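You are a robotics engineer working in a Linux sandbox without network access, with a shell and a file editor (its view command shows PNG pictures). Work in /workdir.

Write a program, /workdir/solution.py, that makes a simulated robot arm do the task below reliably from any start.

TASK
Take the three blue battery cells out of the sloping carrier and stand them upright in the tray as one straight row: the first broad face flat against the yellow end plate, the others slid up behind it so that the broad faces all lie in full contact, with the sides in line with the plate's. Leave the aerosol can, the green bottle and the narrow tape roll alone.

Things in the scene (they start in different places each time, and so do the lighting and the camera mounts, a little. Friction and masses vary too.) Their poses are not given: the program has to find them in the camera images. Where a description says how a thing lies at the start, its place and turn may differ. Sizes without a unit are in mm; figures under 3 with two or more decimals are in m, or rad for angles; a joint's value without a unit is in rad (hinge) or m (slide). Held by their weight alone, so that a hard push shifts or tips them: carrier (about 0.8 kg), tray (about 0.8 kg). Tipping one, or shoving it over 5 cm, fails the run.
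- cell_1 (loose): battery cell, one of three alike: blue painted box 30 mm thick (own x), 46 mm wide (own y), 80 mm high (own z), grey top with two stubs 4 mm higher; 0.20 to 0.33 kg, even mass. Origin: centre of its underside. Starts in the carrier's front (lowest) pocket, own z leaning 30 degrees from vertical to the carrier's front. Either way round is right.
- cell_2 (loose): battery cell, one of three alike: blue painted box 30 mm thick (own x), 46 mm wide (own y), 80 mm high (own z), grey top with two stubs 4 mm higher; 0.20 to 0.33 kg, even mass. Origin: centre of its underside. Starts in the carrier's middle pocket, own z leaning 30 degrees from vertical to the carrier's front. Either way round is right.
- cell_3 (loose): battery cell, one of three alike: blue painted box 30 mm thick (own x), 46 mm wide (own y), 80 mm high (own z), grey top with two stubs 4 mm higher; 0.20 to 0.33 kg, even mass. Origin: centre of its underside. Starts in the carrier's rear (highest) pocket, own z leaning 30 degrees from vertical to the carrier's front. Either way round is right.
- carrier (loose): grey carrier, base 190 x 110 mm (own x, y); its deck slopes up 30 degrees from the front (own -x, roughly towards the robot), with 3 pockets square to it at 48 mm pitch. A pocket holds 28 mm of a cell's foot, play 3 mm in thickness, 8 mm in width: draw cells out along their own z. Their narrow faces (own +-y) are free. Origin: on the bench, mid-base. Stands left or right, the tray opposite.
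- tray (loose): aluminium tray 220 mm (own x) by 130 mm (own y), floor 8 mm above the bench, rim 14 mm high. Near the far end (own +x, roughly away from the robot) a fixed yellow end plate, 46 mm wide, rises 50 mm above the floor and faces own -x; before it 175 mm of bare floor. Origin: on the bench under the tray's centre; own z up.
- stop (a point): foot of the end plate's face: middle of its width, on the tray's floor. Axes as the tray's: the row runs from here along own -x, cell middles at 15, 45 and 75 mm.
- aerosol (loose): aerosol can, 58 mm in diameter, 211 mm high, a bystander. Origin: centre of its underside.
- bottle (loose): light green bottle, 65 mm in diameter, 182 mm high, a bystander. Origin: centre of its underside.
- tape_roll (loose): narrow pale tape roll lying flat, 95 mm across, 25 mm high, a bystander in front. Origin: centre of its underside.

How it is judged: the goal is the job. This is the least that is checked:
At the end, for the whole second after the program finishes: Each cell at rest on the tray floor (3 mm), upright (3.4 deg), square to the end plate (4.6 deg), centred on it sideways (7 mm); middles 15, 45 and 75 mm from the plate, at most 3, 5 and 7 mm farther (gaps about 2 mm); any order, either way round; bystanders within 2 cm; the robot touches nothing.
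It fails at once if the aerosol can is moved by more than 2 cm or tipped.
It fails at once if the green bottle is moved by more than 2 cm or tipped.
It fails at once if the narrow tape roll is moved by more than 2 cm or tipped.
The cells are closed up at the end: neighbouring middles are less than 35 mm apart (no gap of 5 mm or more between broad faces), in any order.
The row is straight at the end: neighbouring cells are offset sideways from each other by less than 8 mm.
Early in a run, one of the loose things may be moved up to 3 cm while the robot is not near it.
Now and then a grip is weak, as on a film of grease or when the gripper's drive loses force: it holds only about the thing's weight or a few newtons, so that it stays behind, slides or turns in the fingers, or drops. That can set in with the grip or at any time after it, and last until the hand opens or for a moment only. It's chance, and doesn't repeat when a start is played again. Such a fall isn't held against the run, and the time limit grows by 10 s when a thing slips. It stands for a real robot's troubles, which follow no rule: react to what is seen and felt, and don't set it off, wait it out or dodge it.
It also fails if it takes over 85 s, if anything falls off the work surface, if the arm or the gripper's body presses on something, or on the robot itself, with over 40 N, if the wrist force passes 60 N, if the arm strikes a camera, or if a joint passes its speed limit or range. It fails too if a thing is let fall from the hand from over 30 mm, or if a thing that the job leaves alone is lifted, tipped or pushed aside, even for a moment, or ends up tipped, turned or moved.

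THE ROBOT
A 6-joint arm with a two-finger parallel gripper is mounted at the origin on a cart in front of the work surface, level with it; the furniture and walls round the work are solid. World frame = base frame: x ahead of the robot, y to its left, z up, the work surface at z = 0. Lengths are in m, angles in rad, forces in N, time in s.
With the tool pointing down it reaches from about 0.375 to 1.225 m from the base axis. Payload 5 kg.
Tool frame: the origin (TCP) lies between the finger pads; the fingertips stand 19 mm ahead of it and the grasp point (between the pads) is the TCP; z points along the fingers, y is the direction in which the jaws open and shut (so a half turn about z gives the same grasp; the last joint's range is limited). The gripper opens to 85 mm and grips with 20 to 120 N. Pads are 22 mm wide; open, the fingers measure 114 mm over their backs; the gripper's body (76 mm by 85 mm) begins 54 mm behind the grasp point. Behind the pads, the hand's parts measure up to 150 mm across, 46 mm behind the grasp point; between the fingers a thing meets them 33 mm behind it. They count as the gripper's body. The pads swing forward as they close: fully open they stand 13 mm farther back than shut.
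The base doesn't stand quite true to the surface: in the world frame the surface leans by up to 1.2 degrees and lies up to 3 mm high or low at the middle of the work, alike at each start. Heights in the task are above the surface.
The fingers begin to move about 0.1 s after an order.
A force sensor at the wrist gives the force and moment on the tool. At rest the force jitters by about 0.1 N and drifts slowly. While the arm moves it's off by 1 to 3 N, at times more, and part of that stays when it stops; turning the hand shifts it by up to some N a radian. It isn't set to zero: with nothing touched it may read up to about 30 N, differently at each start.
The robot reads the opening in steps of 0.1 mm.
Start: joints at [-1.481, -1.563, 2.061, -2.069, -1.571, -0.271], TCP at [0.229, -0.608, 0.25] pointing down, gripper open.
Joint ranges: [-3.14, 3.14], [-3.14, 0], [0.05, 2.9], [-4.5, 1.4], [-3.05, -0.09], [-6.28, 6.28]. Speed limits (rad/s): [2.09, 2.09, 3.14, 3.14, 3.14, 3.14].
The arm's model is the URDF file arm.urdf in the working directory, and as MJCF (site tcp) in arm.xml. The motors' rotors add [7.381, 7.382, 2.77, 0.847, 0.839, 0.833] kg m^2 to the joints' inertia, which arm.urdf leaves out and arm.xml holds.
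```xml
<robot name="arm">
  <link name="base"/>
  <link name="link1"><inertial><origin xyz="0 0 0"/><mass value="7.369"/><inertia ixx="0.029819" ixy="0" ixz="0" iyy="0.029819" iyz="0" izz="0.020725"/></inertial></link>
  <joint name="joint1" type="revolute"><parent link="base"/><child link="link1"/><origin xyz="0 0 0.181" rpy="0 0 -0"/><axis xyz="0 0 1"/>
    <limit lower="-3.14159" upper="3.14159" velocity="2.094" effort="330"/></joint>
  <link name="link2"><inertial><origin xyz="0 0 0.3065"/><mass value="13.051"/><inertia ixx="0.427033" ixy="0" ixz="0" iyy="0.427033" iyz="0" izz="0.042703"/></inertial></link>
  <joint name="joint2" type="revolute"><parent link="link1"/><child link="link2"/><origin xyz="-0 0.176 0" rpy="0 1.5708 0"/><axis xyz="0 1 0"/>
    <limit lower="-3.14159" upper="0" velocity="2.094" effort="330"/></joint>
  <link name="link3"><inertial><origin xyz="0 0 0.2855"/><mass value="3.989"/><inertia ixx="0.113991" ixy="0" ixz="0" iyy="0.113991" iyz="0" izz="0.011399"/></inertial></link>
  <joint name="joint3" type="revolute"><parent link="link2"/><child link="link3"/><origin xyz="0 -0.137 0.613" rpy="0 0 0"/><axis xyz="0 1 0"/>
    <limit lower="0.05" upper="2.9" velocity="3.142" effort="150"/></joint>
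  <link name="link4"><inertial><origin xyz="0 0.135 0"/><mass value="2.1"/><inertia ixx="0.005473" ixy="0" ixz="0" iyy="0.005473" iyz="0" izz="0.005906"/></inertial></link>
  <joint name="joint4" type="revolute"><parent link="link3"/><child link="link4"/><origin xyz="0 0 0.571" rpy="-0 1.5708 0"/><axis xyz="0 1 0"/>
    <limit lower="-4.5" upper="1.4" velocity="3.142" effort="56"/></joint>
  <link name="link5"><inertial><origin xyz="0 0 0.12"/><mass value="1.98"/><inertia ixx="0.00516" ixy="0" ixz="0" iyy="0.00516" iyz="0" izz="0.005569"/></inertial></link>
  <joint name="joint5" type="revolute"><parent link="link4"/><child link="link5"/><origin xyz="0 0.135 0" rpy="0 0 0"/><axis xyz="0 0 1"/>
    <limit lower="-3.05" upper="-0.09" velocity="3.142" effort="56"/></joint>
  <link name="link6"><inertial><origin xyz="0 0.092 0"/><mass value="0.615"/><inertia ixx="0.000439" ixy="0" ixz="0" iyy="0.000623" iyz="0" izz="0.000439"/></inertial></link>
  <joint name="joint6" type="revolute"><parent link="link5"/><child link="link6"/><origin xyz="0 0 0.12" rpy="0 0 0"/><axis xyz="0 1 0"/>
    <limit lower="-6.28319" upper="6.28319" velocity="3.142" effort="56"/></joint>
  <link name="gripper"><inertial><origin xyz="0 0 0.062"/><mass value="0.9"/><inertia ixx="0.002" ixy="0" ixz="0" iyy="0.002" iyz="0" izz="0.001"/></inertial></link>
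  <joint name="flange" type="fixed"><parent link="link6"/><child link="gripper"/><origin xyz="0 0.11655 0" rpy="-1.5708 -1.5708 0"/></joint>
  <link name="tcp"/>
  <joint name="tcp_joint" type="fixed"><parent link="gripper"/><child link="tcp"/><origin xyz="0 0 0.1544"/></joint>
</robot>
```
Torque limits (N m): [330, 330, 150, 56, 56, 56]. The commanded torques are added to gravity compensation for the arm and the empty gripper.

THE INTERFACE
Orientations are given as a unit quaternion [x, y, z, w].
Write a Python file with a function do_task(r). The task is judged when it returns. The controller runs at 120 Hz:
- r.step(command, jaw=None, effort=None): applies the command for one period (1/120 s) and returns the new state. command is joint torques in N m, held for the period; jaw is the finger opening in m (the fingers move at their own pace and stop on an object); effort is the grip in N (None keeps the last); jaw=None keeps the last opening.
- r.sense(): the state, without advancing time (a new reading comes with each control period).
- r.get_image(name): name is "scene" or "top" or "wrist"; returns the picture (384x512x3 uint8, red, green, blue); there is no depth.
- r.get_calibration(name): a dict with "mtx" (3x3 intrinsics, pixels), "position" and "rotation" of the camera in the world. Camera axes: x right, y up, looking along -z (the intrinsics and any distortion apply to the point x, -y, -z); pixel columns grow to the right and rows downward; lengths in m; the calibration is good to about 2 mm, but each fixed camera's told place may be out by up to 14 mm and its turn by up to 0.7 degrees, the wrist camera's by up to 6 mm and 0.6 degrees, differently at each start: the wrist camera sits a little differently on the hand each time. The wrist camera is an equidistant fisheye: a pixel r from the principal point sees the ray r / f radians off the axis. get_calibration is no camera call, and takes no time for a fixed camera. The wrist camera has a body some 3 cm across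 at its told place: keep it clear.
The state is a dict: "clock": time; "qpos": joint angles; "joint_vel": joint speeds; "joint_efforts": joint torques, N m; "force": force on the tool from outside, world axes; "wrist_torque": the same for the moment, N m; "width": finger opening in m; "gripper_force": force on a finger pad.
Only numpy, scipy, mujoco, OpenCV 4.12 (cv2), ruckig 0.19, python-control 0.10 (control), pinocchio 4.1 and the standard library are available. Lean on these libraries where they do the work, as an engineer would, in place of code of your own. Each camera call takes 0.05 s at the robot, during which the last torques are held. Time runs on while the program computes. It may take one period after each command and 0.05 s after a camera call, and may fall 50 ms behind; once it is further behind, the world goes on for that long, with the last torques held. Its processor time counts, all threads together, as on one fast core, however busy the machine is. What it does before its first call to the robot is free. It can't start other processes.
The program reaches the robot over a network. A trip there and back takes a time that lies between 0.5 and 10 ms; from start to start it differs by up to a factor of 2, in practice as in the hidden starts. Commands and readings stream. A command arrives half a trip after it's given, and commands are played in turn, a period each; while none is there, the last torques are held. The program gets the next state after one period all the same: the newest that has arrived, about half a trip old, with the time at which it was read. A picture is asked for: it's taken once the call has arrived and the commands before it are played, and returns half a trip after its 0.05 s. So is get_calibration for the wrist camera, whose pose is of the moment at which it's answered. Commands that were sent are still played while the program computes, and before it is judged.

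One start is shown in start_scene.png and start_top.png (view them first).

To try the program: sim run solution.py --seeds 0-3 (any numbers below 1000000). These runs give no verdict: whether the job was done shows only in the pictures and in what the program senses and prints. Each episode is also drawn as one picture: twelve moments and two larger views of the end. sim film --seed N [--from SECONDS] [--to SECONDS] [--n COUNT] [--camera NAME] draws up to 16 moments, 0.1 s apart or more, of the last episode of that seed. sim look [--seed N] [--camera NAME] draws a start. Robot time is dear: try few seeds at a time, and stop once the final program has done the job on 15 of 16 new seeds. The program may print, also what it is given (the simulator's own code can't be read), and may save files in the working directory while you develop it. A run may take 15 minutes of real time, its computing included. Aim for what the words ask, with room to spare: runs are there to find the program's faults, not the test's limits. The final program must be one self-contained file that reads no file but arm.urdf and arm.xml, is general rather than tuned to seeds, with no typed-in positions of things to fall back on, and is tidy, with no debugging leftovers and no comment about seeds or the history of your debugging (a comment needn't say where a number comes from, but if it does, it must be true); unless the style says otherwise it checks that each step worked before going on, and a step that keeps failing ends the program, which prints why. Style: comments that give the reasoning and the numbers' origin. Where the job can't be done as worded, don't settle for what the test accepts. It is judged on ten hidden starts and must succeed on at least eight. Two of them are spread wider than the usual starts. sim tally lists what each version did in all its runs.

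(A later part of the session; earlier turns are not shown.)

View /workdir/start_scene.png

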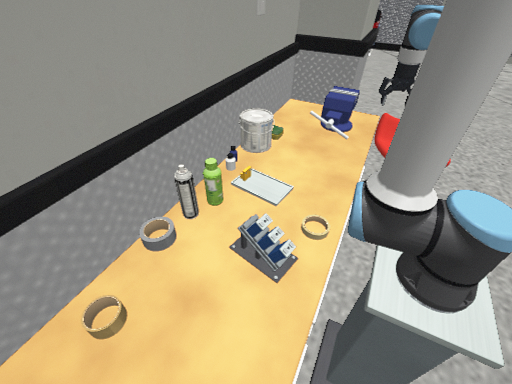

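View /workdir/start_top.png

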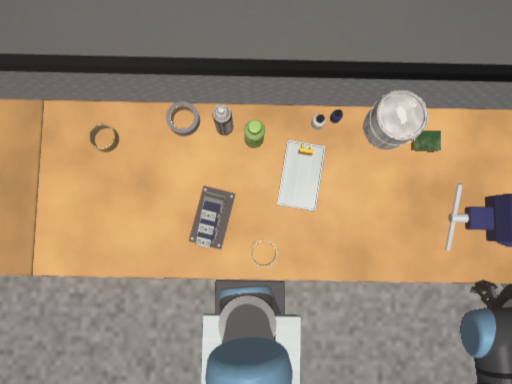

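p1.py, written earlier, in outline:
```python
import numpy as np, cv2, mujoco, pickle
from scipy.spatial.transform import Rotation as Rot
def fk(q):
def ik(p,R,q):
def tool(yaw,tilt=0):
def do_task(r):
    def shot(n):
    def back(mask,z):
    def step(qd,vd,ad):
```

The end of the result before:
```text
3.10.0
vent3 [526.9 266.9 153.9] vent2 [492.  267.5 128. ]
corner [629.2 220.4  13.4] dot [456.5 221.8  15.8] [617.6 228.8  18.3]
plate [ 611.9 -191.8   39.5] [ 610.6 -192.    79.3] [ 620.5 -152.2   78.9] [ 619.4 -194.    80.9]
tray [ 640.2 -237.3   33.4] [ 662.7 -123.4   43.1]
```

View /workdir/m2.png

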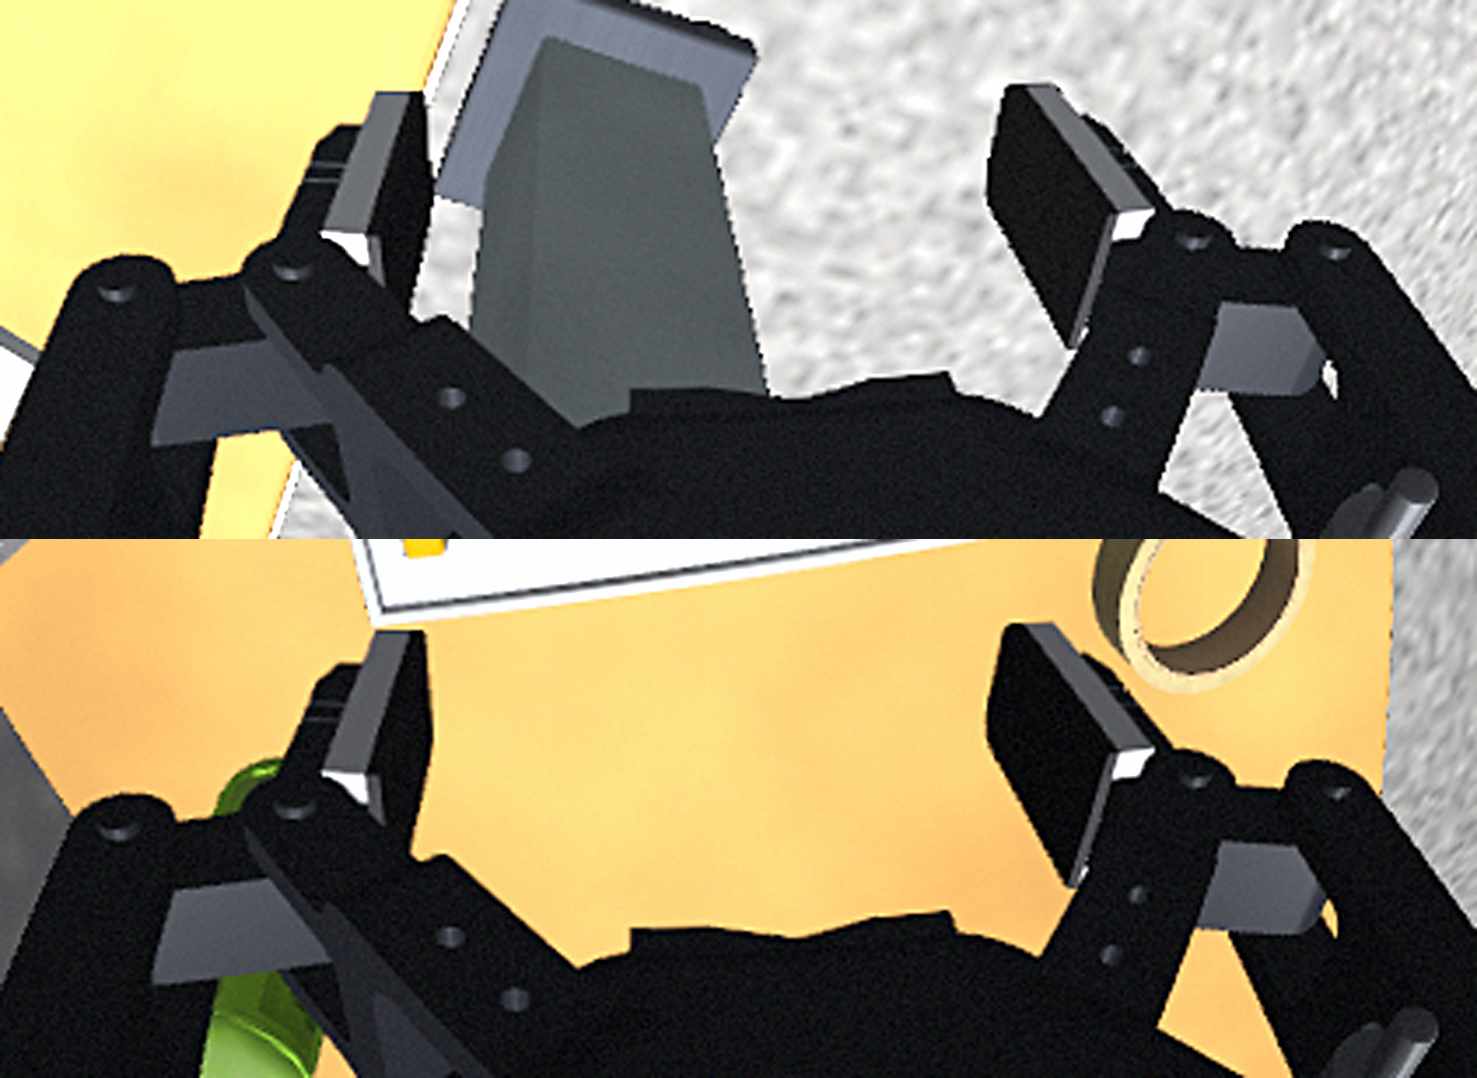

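```bash
cd /workdir; cat > part1.py <<'E'
"""Move three battery cells from the sloping carrier into a closed row in the tray.

Seeing: tray, carrier and cells are modelled as boxes. The top camera places them
roughly; their outlines in the wrist camera's pictures place them to about 1 mm.
The finger pads, whose place on the hand is known, calibrate that camera's mount.

Doing: a cell is gripped by its narrow faces, drawn out along its own axis, stood on
the tray's floor a little behind its slot and let go, so that it settles flat. It is
then gripped again and slid forward until the wrist feels the plate or the row.

Checking: each turn of the main loop picks its action from where the cells were last
seen. A cell that stayed behind, slid, turned or fell is so handled like any other.

Units are m, rad, N and s. A pose is a 4x4 matrix.
"""
import itertools
import time
from collections import namedtuple

import cv2
import mujoco
import numpy as np
from scipy.interpolate import CubicSpline
from scipy.optimize import least_squares
from scipy.spatial.transform import Rotation

MM = 1e-3
DEG = np.pi / 180
DT = 1 / 120


class Setback(Exception):
    """A step did not work; the main loop looks again and retries."""


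# ------------------------------------------------------------------ geometry

def pose(p=(0, 0, 0), turn=(0, 0, 0)):
    """Pose(s) from position(s) and rotation vector(s)."""
    p, turn = np.broadcast_arrays(np.asarray(p, float), np.asarray(turn, float))
    T = np.zeros(p.shape[:-1] + (4, 4))
    T[..., :3, :3] = Rotation.from_rotvec(np.array(turn)).as_matrix()
    T[..., :3, 3] = p
    T[..., 3, 3] = 1
    return T


def shift(x=0.0, y=0.0, z=0.0):
    T = np.eye(4)
    T[:3, 3] = x, y, z
    return T


def nudge(T, x):
    """T changed by the 6-vector(s) x (shift, rotation vector) in its own frame."""
    return T @ pose(x[..., :3], x[..., 3:])


def apply(T, points):
    return points @ T[..., :3, :3].swapaxes(-1, -2) + T[..., None, :3, 3]


def unit(v):
    return v / np.linalg.norm(v, axis=-1, keepdims=True)


def angle(a, b):
    return np.arccos(np.clip(unit(a) @ unit(b), -1, 1))


def spread(shifts_mm, turns_deg):
    """A 6-vector of standard deviations for nudge()."""
    return np.r_[np.multiply(shifts_mm, MM), np.multiply(turns_deg, DEG)]


inv = np.linalg.inv

# What a surface is made of. UNKNOWN has no predictable colour.
BENCH, PAINT, CAP, METAL, DECK, PLATE, PAD, UNKNOWN = range(8)

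# A box with edges rounded by `fillet`, or, if `round`, a cylinder along its own z.
Shape = namedtuple("Shape", "pose half material fillet round", defaults=(UNKNOWN, 0.0, False))


def box(x, y, z, material=UNKNOWN, fillet=0.0, frame=np.eye(4)):
    """A box from its (low, high) extents in mm; a single number is a full width about 0."""
    low, high = np.array([(-e / 2, e / 2) if np.isscalar(e) else sorted(e) for e in (x, y, z)]).T * MM
    return Shape(frame @ shift(*(low + high) / 2), (high - low) / 2, material, fillet * MM)


def placed(T, shapes):
    return [Shape(T @ s.pose, *s[1:]) for s in shapes]


def cast(poses, halves, origin, rays):
    """Slab test of m rays from one origin against n boxes: (n, m) distances, inf on a miss."""
    back = poses[:, :3, :3].swapaxes(1, 2)
    start = (back @ (origin - poses[:, :3, 3])[..., None]).astype(np.float32)
    pace = 1 / (back.astype(np.float32) @ rays.T.astype(np.float32) + np.float32(1e-12))
    middle, reach = -start * pace, np.abs(pace) * np.float32(halves)[..., None]
    enter, leave = (middle - reach).max(1), (middle + reach).min(1)
    return np.where((enter < leave) & (enter > 0), enter, np.inf)


# Cell. Its frame here is at the middle of the 30 x 46 x 80 box. Sizes that the task does
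# not state (here and below) were measured in wrist pictures.
THICK, WIDE, HIGH = 30 * MM, 46 * MM, 80 * MM
CELL = [box(30, 46, (-40, 36), PAINT, 1.0), box(30, 46, (36, 40), CAP, 1.5), box(14, 40, (40, 44))]

# Tray, in its own frame. STOP is the x of the plate's face.
FLOOR, STOP = 8 * MM, 70 * MM
TRAY = [box(220, 130, (0, 8), METAL), box((70, 82), 46, (8, 58), PLATE, 1.0), box((82, 105), 34, (8, 40))]
TRAY += [box(220, (61 * s, 65 * s), (8, 14), METAL) for s in (-1, 1)]
TRAY += [box((106 * s, 110 * s), 130, (8, 14), METAL) for s in (-1, 1)]

# Carrier. SLOPE is the frame of the middle pocket's floor, z square to the deck.
SLOPE = pose((0, 0, 55 * MM), (0, -30 * DEG, 0))
CARRIER = [box(190, 110, (0, 8), DECK), box(166, 70, (-8, 12), frame=SLOPE), box((0, 70), 60, (8, 50))]
CARRIER += [box((x - 7.5, x + 7.5), 56, (12, 28), DECK, 2.0, SLOPE) for x in (-72, -24, 24, 72)]
POCKETS = [SLOPE @ shift(x * MM, 0, HIGH / 2) for x in (-48, 0, 48)]


def hand_shapes(width):
    """The hand in the tool frame. The pads swing back 13 mm, along an arc, as they open."""
    w = width / MM / 2
    tip = 19 - 13 * (width / 0.085) ** 2
    shapes = [box(22, (s * w, s * (w + 7)), (tip - 37, tip), PAD) for s in (-1, 1)]
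    shapes += [box(16, (s * (w + 7), s * (w + 14.5)), (tip - 37, tip - 4)) for s in (-1, 1)]
    shapes += [box(38, (s * (w + 4), s * (w + 33)), (tip - 60, tip - 39)) for s in (-1, 1)]
    return shapes + [box(38, max(2 * w + 65, 128), (-100, -46)), box(38, 85, (-54, -33)),
                     box(76, 85, (-154, -54))]


# ------------------------------------------------------------------ vision

class View:
    """A picture, the pose of its camera, and the shapes of the hand at that moment."""

    def __init__(self, image, mtx, camera, fisheye, hand=()):
        self.rgb = image.astype(np.float32)
        self.focal, self.centre = mtx[0, 0], mtx[:2, 2]
        self.camera, self.fisheye, self.hand = camera, fisheye, list(hand)
        self.origin = camera[:3, 3]

    def project(self, points):
        p = (points - self.origin) @ self.camera[:3, :3] * (1, -1, -1)
        off = np.hypot(p[..., 0], p[..., 1]) + 1e-12
        scale = np.arctan2(off, p[..., 2]) / off if self.fisheye else 1 / p[..., 2]
        return self.centre + self.focal * p[..., :2] * scale[..., None]

    def rays(self, pixels):
        xy = (pixels - self.centre) / self.focal
        off = np.linalg.norm(xy, axis=1) + 1e-12
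        depth = off / np.tan(off) if self.fisheye else np.ones(len(xy))
        return unit(np.c_[xy, depth] * (1, -1, -1)) @ self.camera[:3, :3].T

    def shows(self, pixels, border=4):
        return np.all((pixels > border) & (pixels < np.array(self.rgb.shape[1::-1]) - 1 - border), -1)

    def colours(self, pixels):
        """Interpolated colours at an (n, m, 2) array of pixels."""
        return cv2.remap(self.rgb, pixels.astype(np.float32), None, cv2.INTER_LINEAR,
                         borderMode=cv2.BORDER_REPLICATE)

    def expect(self, pixels, shapes):
        """Distance, material and index of the first of `shapes` (or the hand) behind each pixel."""
        shapes = shapes + self.hand
        depth = cast(np.array([s.pose for s in shapes]), np.array([s.half for s in shapes]),
                     self.origin, self.rays(pixels))
        first, depth = depth.argmin(0), depth.min(0)
        hit = np.isfinite(depth)
        return depth, np.where(hit, np.array([s.material for s in shapes])[first], BENCH), np.where(hit, first, -1)


# For an edge between two materials (inside, outside): the mix of R, G, B that rises across
# it, outwards. Only contrast is used, since smudges on the lens shift the colours
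# themselves. Shading hardly shows in these mixes: the paint has next to no red in any
# light, and grey has as much red as blue. Other pairs make no dependable edge.
RED, WARM = np.array([1.0, 0, 0]), np.array([1.0, 0, -1])
CONTRAST = np.zeros((8, 8, 3))
CONTRAST[PAINT, [BENCH, CAP, METAL, DECK, PLATE]] = RED
CONTRAST[[CAP, METAL, DECK], BENCH] = WARM
CONTRAST[CAP, [PAINT, DECK]] = -RED
CONTRAST[PLATE, METAL] = -WARM
CONTRAST[PAD, BENCH] = RED
LEAST_CONTRAST = 6.0  # grey levels per pixel; the pictures' noise is 1 to 2

# Points of a body's outline in one view: in the body's frame, with the outward normal in
# the picture and the colour mix that rises along it.
Outline = namedtuple("Outline", "view points normals mix")


def box_edges(shape, eye):
    """Points on the box's silhouette from `eye`, with tangents and a way into the box."""
    eye = apply(inv(shape.pose), eye[None])[0]
    for k, si, sj in itertools.product(range(3), (-1, 1), (-1, 1)):
        i, j = (k + 1) % 3, (k + 2) % 3
        corner, along = np.zeros(3), np.eye(3)[k]
        corner[[i, j]] = si * shape.half[i], sj * shape.half[j]
        facing = [a for a in (i, j) if eye[a] / corner[a] > 1]
        # Where the paint ends under the cap, each side in view has a colour edge.
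        seam = shape.material == PAINT and corner[2] > 0
        if seam:
            facing = [a for a in facing if a != 2]
        if len(facing) != 1 or shape.half[k] < 5 * MM:
            continue
        count = int(np.clip(shape.half[k] / (1.5 * MM), 6, 20))
        points = corner + np.outer(np.linspace(-1, 1, count) * (shape.half[k] - 3 * MM), along)
        inward = -np.sign(corner)
        inward[facing[0]] = 0
        if not seam:  # the line of sight grazes the fillet, not the sharp corner
            out = unit(np.cross(points - eye, along))
            out *= np.sign(out @ np.sign(corner))[:, None]
            points = points + shape.fillet * (out - np.sign(corner))
        turn = shape.pose[:3, :3]
        yield np.c_[apply(shape.pose, points), np.tile(np.r_[turn @ along, turn @ inward], (count, 1))]


def outline(view, shapes, T, others):
    """The part of a body's outline that should show as an edge, with the body at pose T."""
    own = placed(T, shapes)
    rows = [np.c_[edge, np.full(len(edge), s.material)] for s in own if s.material != UNKNOWN
            for edge in box_edges(s, view.origin)]
    points, along, inward, material = np.split(np.vstack(rows), [3, 6, 9], axis=1)
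    pixels = view.project(points)
    normals = unit(view.project(points + MM * along) - pixels)[:, ::-1] * (1, -1)
    normals *= -np.sign(np.sum(normals * (view.project(points + MM * inward) - pixels), 1))[:, None]
    depth, inside, _ = view.expect(pixels - 2 * normals, own + others)
    behind, outside, _ = view.expect(pixels + 3 * normals, own + others)
    mix = CONTRAST[inside, outside]
    distance = np.linalg.norm(points - view.origin, axis=1)
    keep = (view.shows(pixels) & (inside == material[:, 0]) & mix.any(1)
            & (np.minimum(depth, behind) > distance - 12 * MM))
    return Outline(view, apply(inv(T), points[keep]), normals[keep], mix[keep])


def find_edges(line, T, reach):
    """Outline points with an edge within `reach` pixels, and the pixels where that edge is."""
    pixels = line.view.project(apply(T, line.points))
    steps = np.arange(-reach - 2, reach + 3)
    profile = line.view.colours(pixels[:, None] + steps[:, None] * line.normals[:, None])
    profile = (profile @ line.mix[..., None])[..., 0]
    rise = (profile[:, 2:] - profile[:, :-2]) / 2
    steps = steps[2:-2]
    peak = (rise[:, 1:-1] >= rise[:, :-2]) & (rise[:, 1:-1] > rise[:, 2:])
    best = (peak * rise[:, 1:-1] / (1 + (steps / reach) ** 2)).argmax(1)
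    row = np.arange(len(best))
    before, top, after = (rise[row, best + k] for k in range(3))
    found = peak[row, best] & (top > LEAST_CONTRAST)
    offset = steps[best] + 0.5 * (before - after) / np.minimum(before - 2 * top + after, -1e-6)
    return (Outline(line.view, *(a[found] for a in line[1:])),
            (pixels + offset[:, None] * line.normals)[found])


def edge_errors(matches, T):
    return np.concatenate([np.sum(line.normals * (line.view.project(apply(T, line.points)) - edge), 1)
                           for line, edge in matches])


def fit_outline(views, shapes, T, others, prior, sigma, idle, reaches=(7, 4, 2)):
    """Refine pose T from edges, held to `prior` by the spreads `sigma`.

    Returns the pose and the share of its outline that lies on an edge (0 if too little
    of it is in view to tell). `idle` is called often, to keep the arm under control.
    """
    change = inv(prior) @ T
    x = np.r_[change[:3, 3], Rotation.from_matrix(change[:3, :3]).as_rotvec()] / sigma
    for reach in reaches:
        lines = [line for view in views if len((line := outline(view, shapes, T, others)).points)]
        total = sum(len(line.points) for line in lines)
        if total < 12:
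            return T, 0.0
        matches = [find_edges(line, T, reach) for line in lines]

        def residuals(x):
            # Cauchy loss on the edges only. An edge is good to about half a pixel, but
            # neighbours share their errors, so each counts as good to one.
            idle()
            error, scale = edge_errors(matches, nudge(prior, x * sigma)), reach / 4
            return np.r_[np.sign(error) * scale * np.sqrt(np.log1p((error / scale) ** 2)), x]

        x = least_squares(residuals, x, max_nfev=6, ftol=5e-3).x
        T = nudge(prior, x * sigma)
    return T, np.sum(np.abs(edge_errors(matches, T)) < 1.2) / total


def sweep(views, shapes, candidates, others, idle):
    """Of many poses (the first being the best guess), the one with most contrast on its outline."""
    score = np.zeros(len(candidates))
    for view in views:
        line = outline(view, shapes, candidates[0], others)
        _, points, normals, mix = (view, *(a[::1 + len(line.points) // 80] for a in line[1:]))
        for k in range(0, len(candidates) if len(points) else 0, 250):
            pixels = view.project(apply(candidates[k:k + 250], points))
            rise = np.sum((view.colours(pixels + 3 * normals) - view.colours(pixels - 3 * normals)) * mix, -1)
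            score[k:k + 250] += np.clip(rise, 0, 40).sum(1)  # capped: many edges beat one strong one
            idle()
    return candidates[score.argmax()]


def grid(*axes):
    """All combinations of offsets, from a (range, step) for each axis; the zero offset first."""
    values = [sorted(np.arange(-round(r / s), round(r / s) + 1) * s, key=abs) for r, s in axes]
    return np.array(list(itertools.product(*values)))
E
cat > geo.py <<'E'
import pickle,sys
from part1 import *
import part1 as P
from p1 import fk
np.set_printoptions(precision=2,suppress=True,linewidth=200)
def T_of(c): T=np.eye(4);T[:3,:3]=Rotation.from_quat(c['rotation']).as_matrix();T[:3,3]=c['position'];return T
def tool(q): p,R=fk(q);T=np.eye(4);T[:3,:3]=R;T[:3,3]=p;return T
idle=lambda:None
def draw(view,bodies,sc=2):
    im=cv2.resize(view.rgb.astype(np.uint8)[...,::-1],None,fx=sc,fy=sc,interpolation=cv2.INTER_CUBIC)
    for sh,T in bodies:
        for s in placed(T,sh):
            for k,a,b in itertools.product(range(3),(-1,1),(-1,1)):
                p=np.zeros((9,3));p[:,k]=np.linspace(-1,1,9);p[:,(k+1)%3]=a;p[:,(k+2)%3]=b
                cv2.polylines(im,[np.int32(((view.project(apply(s.pose,p*s.half))+.5)*sc-.5)*8)],False,[(0,0,0),(255,255,0),(255,0,255),(0,0,255),(0,255,0),(0,0,255),(0,255,255),(255,255,255)][s.material],1,cv2.LINE_AA,3)
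    return im
def load(f):
    sh,L=pickle.load(open(f'data/p1_0.{f}.pkl','rb')); w=[s for s in sh if s[0]=='wrist']
    told=inv(tool(w[0][3]['qpos']))@T_of(w[0][2])
    vs=[View(s[1],s[2]['mtx'],told,True) for s in w]
    pads=placed(inv(told),hand_shapes(.0854)[:4])
    res=[]
    for idx in ([0],[1],[5],[0,1],range(len(vs))):
        t=time.time();V=[vs[i] for i in idx]
        T=sweep(V,pads,told@pose(grid((8*MM,1.6*MM),(8*MM,1.6*MM),(6*MM,3*MM))),[],idle)
        T,q=fit_outline(V,pads,T,[],told,spread([3.5]*3,[.35]*3),idle)
        mount=told@inv(T)@told; e=inv(told)@mount
        print(idx,e[:3,3]*1e3,Rotation.from_matrix(e[:3,:3]).as_rotvec()/DEG,q,time.time()-t)
    return w,told,mount
if __name__=='__main__':
  ims=[]
  for f,ty,tp,cy,cp in (('461',-2,(.625,.19),30,(.49,-.135)),('536',-12,(.55,-.165),3,(.535,.275))):
    w,told,mount=load(f)
    vs=[View(s[1],s[2]['mtx'],T_of(s[2])@inv(told)@mount,True,placed(T_of(s[2])@inv(told),hand_shapes(.0854))) for s in w]
    g=grid((.045,.004),(.045,.004),(12*DEG,2*DEG)); G=pose(g*(1,1,0),g*(0,0,1))
    out=[]
    for sh,y,p,idx in ((TRAY,ty,tp,[1,2,4,5]),(CARRIER,cy,cp,[1,6,7,8,9])):
        T=sweep([vs[i] for i in idx[:2]],sh,pose((*p,0),(0,0,y*DEG))@G,[],idle)
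        T,q=fit_outline([vs[i] for i in idx],sh,T,[],T,spread([20,20,4],[1,1,5]),idle,(7,7,4,2)); print(T[:3,3]*1e3,Rotation.from_matrix(T[:3,:3]).as_rotvec()/DEG,q); out.append(T)
    pickle.dump((told,mount,out),open(f'data/g{f}.pkl','wb'))
    B=[(TRAY,out[0]),(CARRIER,out[1])]+[(CELL,out[1]@k) for k in POCKETS]
    ims.append(np.vstack([draw(vs[i],B+[(vs[i].hand,np.eye(4))]) for i in (2,9)]))
  cv2.imwrite('m.png',np.hstack(ims))
E
python geo.py
```

View /workdir/m.png

```text
[0] [ 3.19  3.45 -0.33] [ 0.12 -0.14 -0.09] 0.8695652173913043 0.027467727661132812
[1] [ 3.23  3.36 -0.13] [ 0.1  -0.13 -0.09] 0.8260869565217391 0.01619434356689453
[5] [ 3.2   3.39 -0.06] [ 0.12 -0.15 -0.1 ] 0.8695652173913043 0.014109611511230469
[0, 1] [ 3.22  3.4  -0.22] [ 0.14 -0.15 -0.14] 0.8478260869565217 0.02291131019592285
range(0, 10) [3.26 3.07 0.05] [ 0.33 -0.16 -0.22] 0.8326086956521739 0.09790444374084473
[627.88 157.88   0.  ] [ 0.  0. -2.] 0.3800578034682081
[ 457.36 -158.46    0.  ] [ 0.  0. 28.] 0.20581113801452786
[0] [-1.1   5.05  1.8 ] [0.11 0.1  0.16] 0.8043478260869565 0.01477503776550293
[1] [-1.14  5.01  1.81] [0.08 0.1  0.19] 0.717391304347826 0.013684749603271484
[5] [-1.16  5.22  1.9 ] [0.11 0.08 0.13] 0.8695652173913043 0.014484167098999023
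[0, 1] [-1.12  5.02  1.84] [0.09 0.12 0.23] 0.7717391304347826 0.023088932037353516
range(0, 10) [-1.1   4.95  1.99] [0.15 0.15 0.26] 0.8217391304347826 0.08559536933898926
[ 555.58 -158.01    0.  ] [  0.   0. -12.] 0.41369047619047616
[531.42 266.8    0.  ] [0. 0. 3.] 0.32286995515695066
```

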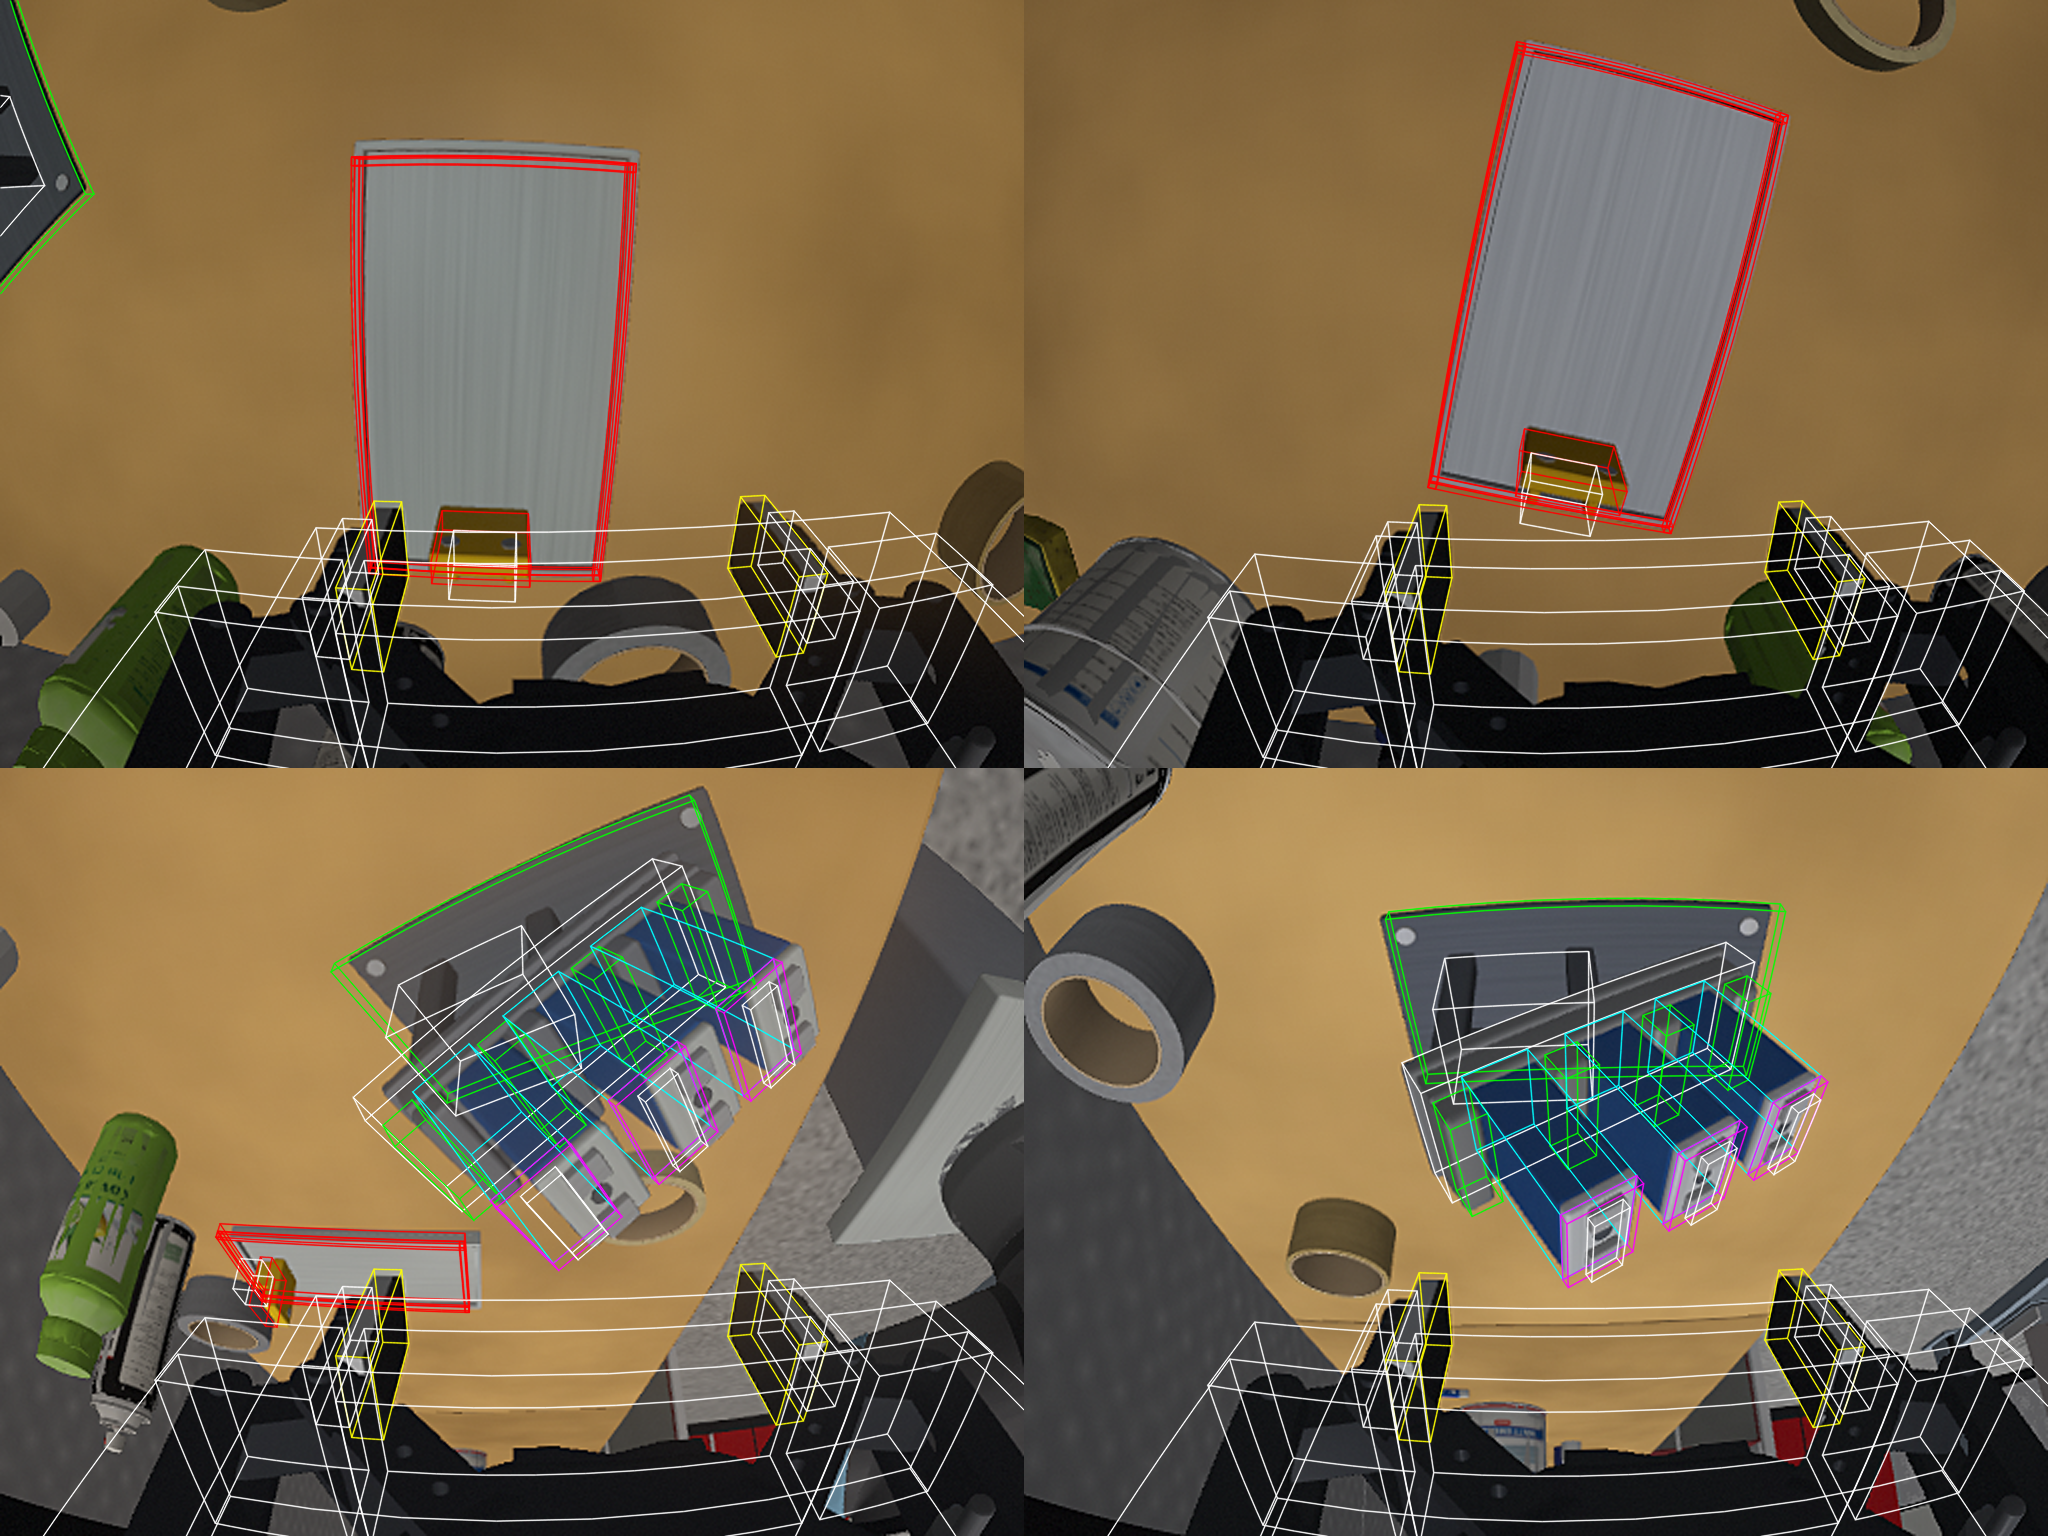

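```bash
cd /workdir; python - <<'E'
s=open('part1.py').read()
s=s.replace("""        def residuals(x):
""","""        def residuals(step):
""").replace("nudge(prior, x * sigma)), reach / 4","nudge(prior, (x + step) * sigma)), reach / 4").replace("** 2)), x]","** 2)), x + step]")
s=s.replace("x = least_squares(residuals, x, max_nfev=6, ftol=5e-3).x","x = x + least_squares(residuals, np.zeros(6), x_scale=10.0, max_nfev=8, ftol=2e-3).x")
s=s.replace('''    return shapes + [box(38, max(2 * w + 65, 128), (-100, -46)), box(38, 85, (-54, -33)),
                     box(76, 85, (-154, -54))]''','''    return shapes + [box(38, max(2 * w + 65, 128), (-100, -62))]''').replace("def hand_shapes","def finger_shapes").replace("The hand in the tool frame.","Pads, fingers and linkage in the tool frame.")
open('part1.py','w').write(s)
E
sed -i 's/hand_shapes/finger_shapes/g' geo.py; python geo.py | grep -v range | grep -v '^\[[015][],]'
cat > geo2.py <<'E'
from geo import *
G0=dict(stop=70,pt=12,ph=50,bt=8,sx=0,sz=55,cap=4,ww=56,wt=15,tip=6,padw=22,pady=42.7,padt=7,f=0,cx=0,cy=0,tw=130,tl=220,cw=46,ct=30)
SG=dict(f=3,cx=3,cy=3,tw=.01,tl=.01,ph=.01,padw=.5,cw=.01,ct=.01)
if len(sys.argv)>1: SG.update(f=.001,cx=.001,cy=.001)
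def model(g):
    tray=[box(g['tl'],g['tw'],(0,14),METAL),box((g['stop'],g['stop']+g['pt']),46,(8,8+g['ph']),PLATE,1.),TRAY[2]]
    S=pose((g['sx']*MM,0,g['sz']*MM),(0,-30*DEG,0))
    car=[box(190,110,(0,g['bt']),DECK),box(166,70,(-8,12),frame=S)]+[box((x-g['wt']/2,x+g['wt']/2),g['ww'],(12,28),DECK,2.,S) for x in (-72,-24,24,72)]
    cell=[box(g['ct'],g['cw'],(-40,40-g['cap']),PAINT,1.),box(g['ct'],g['cw'],(40-g['cap'],40),CAP,1.5),CELL[2]]
    pads=[box(g['padw'],(s*g['pady'],s*(g['pady']+g['padt'])),(g['tip']-37,g['tip']),PAD) for s in (-1,1)]+finger_shapes(.0854)[2:]
    return tray,car,cell,pads,[S@shift(x*MM,0,.04) for x in (-48,0,48)]
D=[]
for f in ('461','536'):
    sh,L=pickle.load(open(f'data/p1_0.{f}.pkl','rb')); w=[s for s in sh if s[0]=='wrist']
    told,mount,out=pickle.load(open(f'data/g{f}.pkl','rb'))
    D.append((w,told,mount,out,[View(s[1],s[2]['mtx'],np.eye(4),True) for s in w],[T_of(s[2])@inv(told) for s in w]))
keys=list(G0); ng=len(keys)
sig=np.r_[[SG.get(k,5) for k in keys],np.tile(np.r_[spread([5]*3,[.5]*3),spread([20,20,5],[1,1,5]),spread([20,20,5],[1,1,5]),np.tile(spread([2,3,.3],[.3,4,2]),3)],2)]
def state(x):
    x=x*sig; g={k:G0[k]+v for k,v in zip(keys,x)}; tray,car,cell,pads,pk=model(g); S=[]
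    for n,(w,told,mount,out,vs,tools) in enumerate(D):
        y=x[ng+36*n:][:36].reshape(6,6); M=nudge(mount,y[0]); Tc=nudge(out[1],y[2])
        B=[(tray,nudge(out[0],y[1])),(car,Tc)]+[(cell,nudge(Tc@pk[i],y[3+i])) for i in range(3)]
        for v,t,s in zip(vs,tools,w):
            v.camera=t@M;v.origin=v.camera[:3,3];v.focal=s[2]['mtx'][0,0]+g['f'];v.centre=s[2]['mtx'][:2,2]+(g['cx'],g['cy'])
        S.append(B)
    return g,S,pads
x=np.zeros(len(sig))
for reach in (10,7,7,4,3,2,2):
    g,S,pads=state(x); Ms=[]
    for n,(w,told,mount,out,vs,tools) in enumerate(D):
        for i,v in enumerate(vs):
            v.hand=placed(tools[i],pads)
            for b,(sh,T) in enumerate(S[n]+[(pads,tools[i])]):
                if (i==0 and b<5) or (b==5 and i not in (0,1,5)): continue
                if b==5: v.hand=[]
                oth=[s for k,(a,t) in enumerate(S[n]) if k!=b for s in placed(t,a)]
                l=outline(v,sh,T,oth)
                if not len(l.points): continue
                l,e=find_edges(l,T,reach)
                if not len(l.points): continue
                loc=np.array([apply(inv(s.pose),l.points) for s in sh]); hs=np.array([s.half for s in sh])
                dist=np.sort(np.abs(np.abs(loc)-hs[:,None]),2)[...,1]+np.array([s.material==UNKNOWN for s in sh])[:,None]+np.maximum(np.abs(loc)-hs[:,None],0).max(2)
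                k=dist.argmin(0); Ms.append((n,i,b,l,e,k,loc[k,np.arange(len(k))]/hs[k]))
    def err(x):
        g,S,pads=state(x); r=[]
        for n,i,b,l,e,k,u in Ms:
            sh,T=(S[n]+[(pads,D[n][5][i])])[b]; Ps=np.array([s.pose for s in sh])[k]; hs=np.array([s.half for s in sh])[k]
            p=np.einsum('nij,nj->ni',Ps[:,:3,:3],u*hs)+Ps[:,:3,3]
            r.append(np.sum(l.normals*(l.view.project(apply(T,p))-e),1))
        return r
    def res(d):
        e=np.concatenate(err(x+d)); s=reach/4; return np.r_[np.sign(e)*s*np.sqrt(np.log1p((e/s)**2))*2,x+d]
    x=x+least_squares(res,x*0,max_nfev=6,x_scale=10.).x
g,S,pads=state(x); print({k:round(float(v),2) for k,v in g.items()})
r=err(x)
for b in range(6): e=np.concatenate([a for a,m in zip(r,Ms) if m[2]==b]); print(b,len(e),np.median(e).round(2),np.median(abs(e)).round(2))
for n in (0,1):
    y=(x*sig)[ng+36*n:][:36].reshape(6,6); e=inv(D[n][1])@nudge(D[n][2],y[0]); print('mount',e[:3,3]*1e3,Rotation.from_matrix(e[:3,:3]).as_rotvec()/DEG)
    for sh,T in S[n][:2]: print(T[:3,3]*1e3,T[:3,2]/DEG)
    print(y[3:]/spread([1]*3,[1]*3))
cv2.imwrite('m.png',np.hstack([np.vstack([draw(D[n][4][i],S[n],3)[50:850,300:1250] for i in (2,9)]) for n in (0,1)]))
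E
python geo2.py;python geo2.py fix
```

View /workdir/m.png

```text
[620.31 158.34   2.89] [ 0.22 -1.28 -2.44] 0.5227272727272727
[ 450.18 -162.3    -4.43] [-0.45 -1.72 28.67] 0.49635036496350365
[ 553.68 -155.89    0.07] [  0.27   0.34 -12.76] 0.779969650986343
[535.7  268.4   -5.02] [-1.42 -0.4   2.6 ] 0.5287610619469026
{'stop': 71.0, 'pt': 10.45, 'ph': 50.0, 'bt': 3.15, 'sx': 0.55, 'sz': 51.69, 'cap': 3.99, 'ww': 59.02, 'wt': 17.25, 'tip': 4.61, 'padw': 21.68, 'pady': 43.49, 'padt': 6.9, 'f': 2.02, 'cx': 0.11, 'cy': 0.69, 'tw': 130.0, 'tl': 220.0, 'cw': 45.99, 'ct': 29.98}
0 1112 0.03 0.22
1 561 0.0 0.15
2 641 -0.12 0.31
3 697 -0.05 0.26
4 743 -0.01 0.28
5 237 -0.02 0.16
mount [4.51 4.51 5.48] [-0.16  0.24 -0.63]
[618.85 157.42   0.54] [-0.97  0.33 57.29]
[ 449.2  -163.38   -1.74] [-1.51 -0.21 57.28]
[[-1.35  1.34  0.23  0.21 -0.44 -0.1 ]
 [-1.07  0.09 -0.08  0.11  0.2   0.19]
 [-0.48  1.6  -0.14  0.5   0.66  0.16]]
mount [-1.19  6.42  6.31] [-0.38  0.18  0.21]
[ 554.05 -156.24   -0.75] [-0.99 -0.05 57.29]
[536.   267.98  -0.36] [-1.66 -0.13 57.27]
[[-0.81  0.85  0.15 -0.04 -1.    0.12]
 [-0.71  1.16  0.3   0.22 -0.15  0.27]
 [-0.74  0.06  0.14  0.61  0.52  0.58]]
{'stop': 70.91, 'pt': 10.38, 'ph': 50.0, 'bt': 2.59, 'sx': 0.54, 'sz': 50.81, 'cap': 3.88, 'ww': 59.25, 'wt': 17.42, 'tip': 5.4, 'padw': 21.71, 'pady': 43.4, 'padt': 6.75, 'f': 0.0, 'cx': 0.0, 'cy': 0.0, 'tw': 130.0, 'tl': 220.0, 'cw': 45.99, 'ct': 29.98}
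0 1115 0.05 0.22
1 561 0.01 0.16
2 641 -0.13 0.34
3 691 -0.02 0.27
4 747 0.01 0.28
5 240 -0.02 0.2
mount [4.56 4.93 3.27] [-0.15  0.27 -0.61]
[618.79 157.55   1.67] [-1.13  0.22 57.28]
[ 449.27 -163.36   -1.01] [-1.57 -0.2  57.27]
[[-0.93  1.32  0.33  0.24 -0.4  -0.15]
 [-0.78  0.07 -0.1   0.16  0.17  0.21]
 [-0.36  1.56 -0.23  0.52  0.65  0.16]]
mount [-1.12  6.67  4.  ] [-0.3   0.21  0.19]
[ 554.09 -156.25   -0.76] [-1.11 -0.15 57.28]
[535.95 267.99   0.32] [-1.69 -0.22 57.27]
[[-0.55  1.02  0.16 -0.06 -0.94  0.2 ]
 [-0.51  1.34  0.29  0.31 -0.06  0.33]
 [-0.39  0.13  0.06  0.5   0.22  0.6 ]]
```

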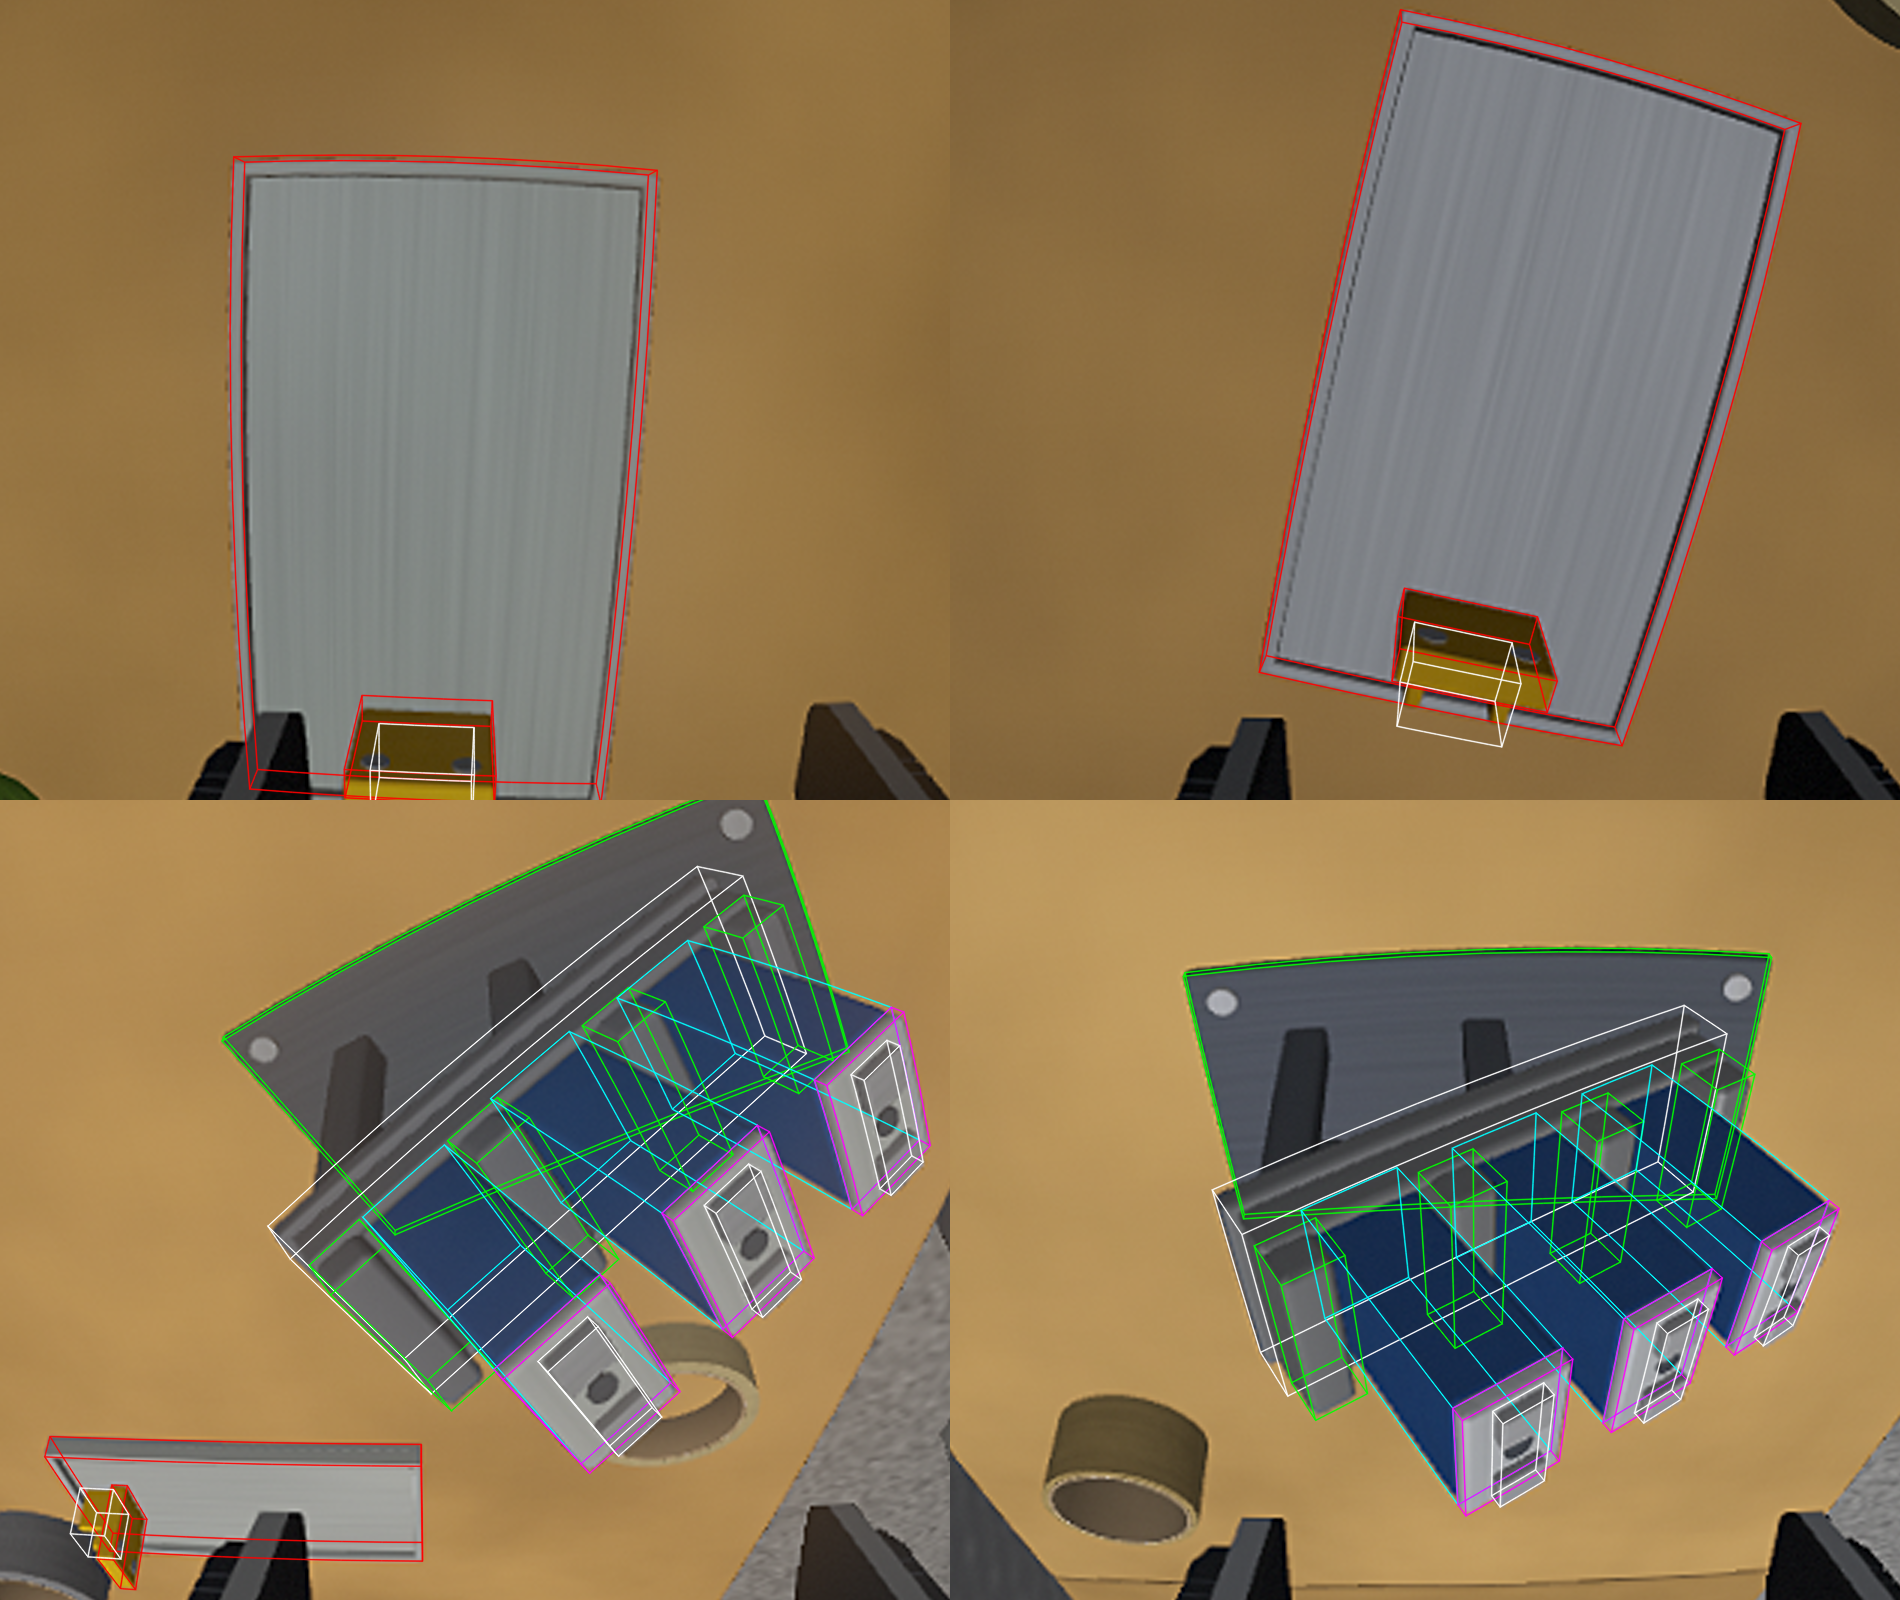

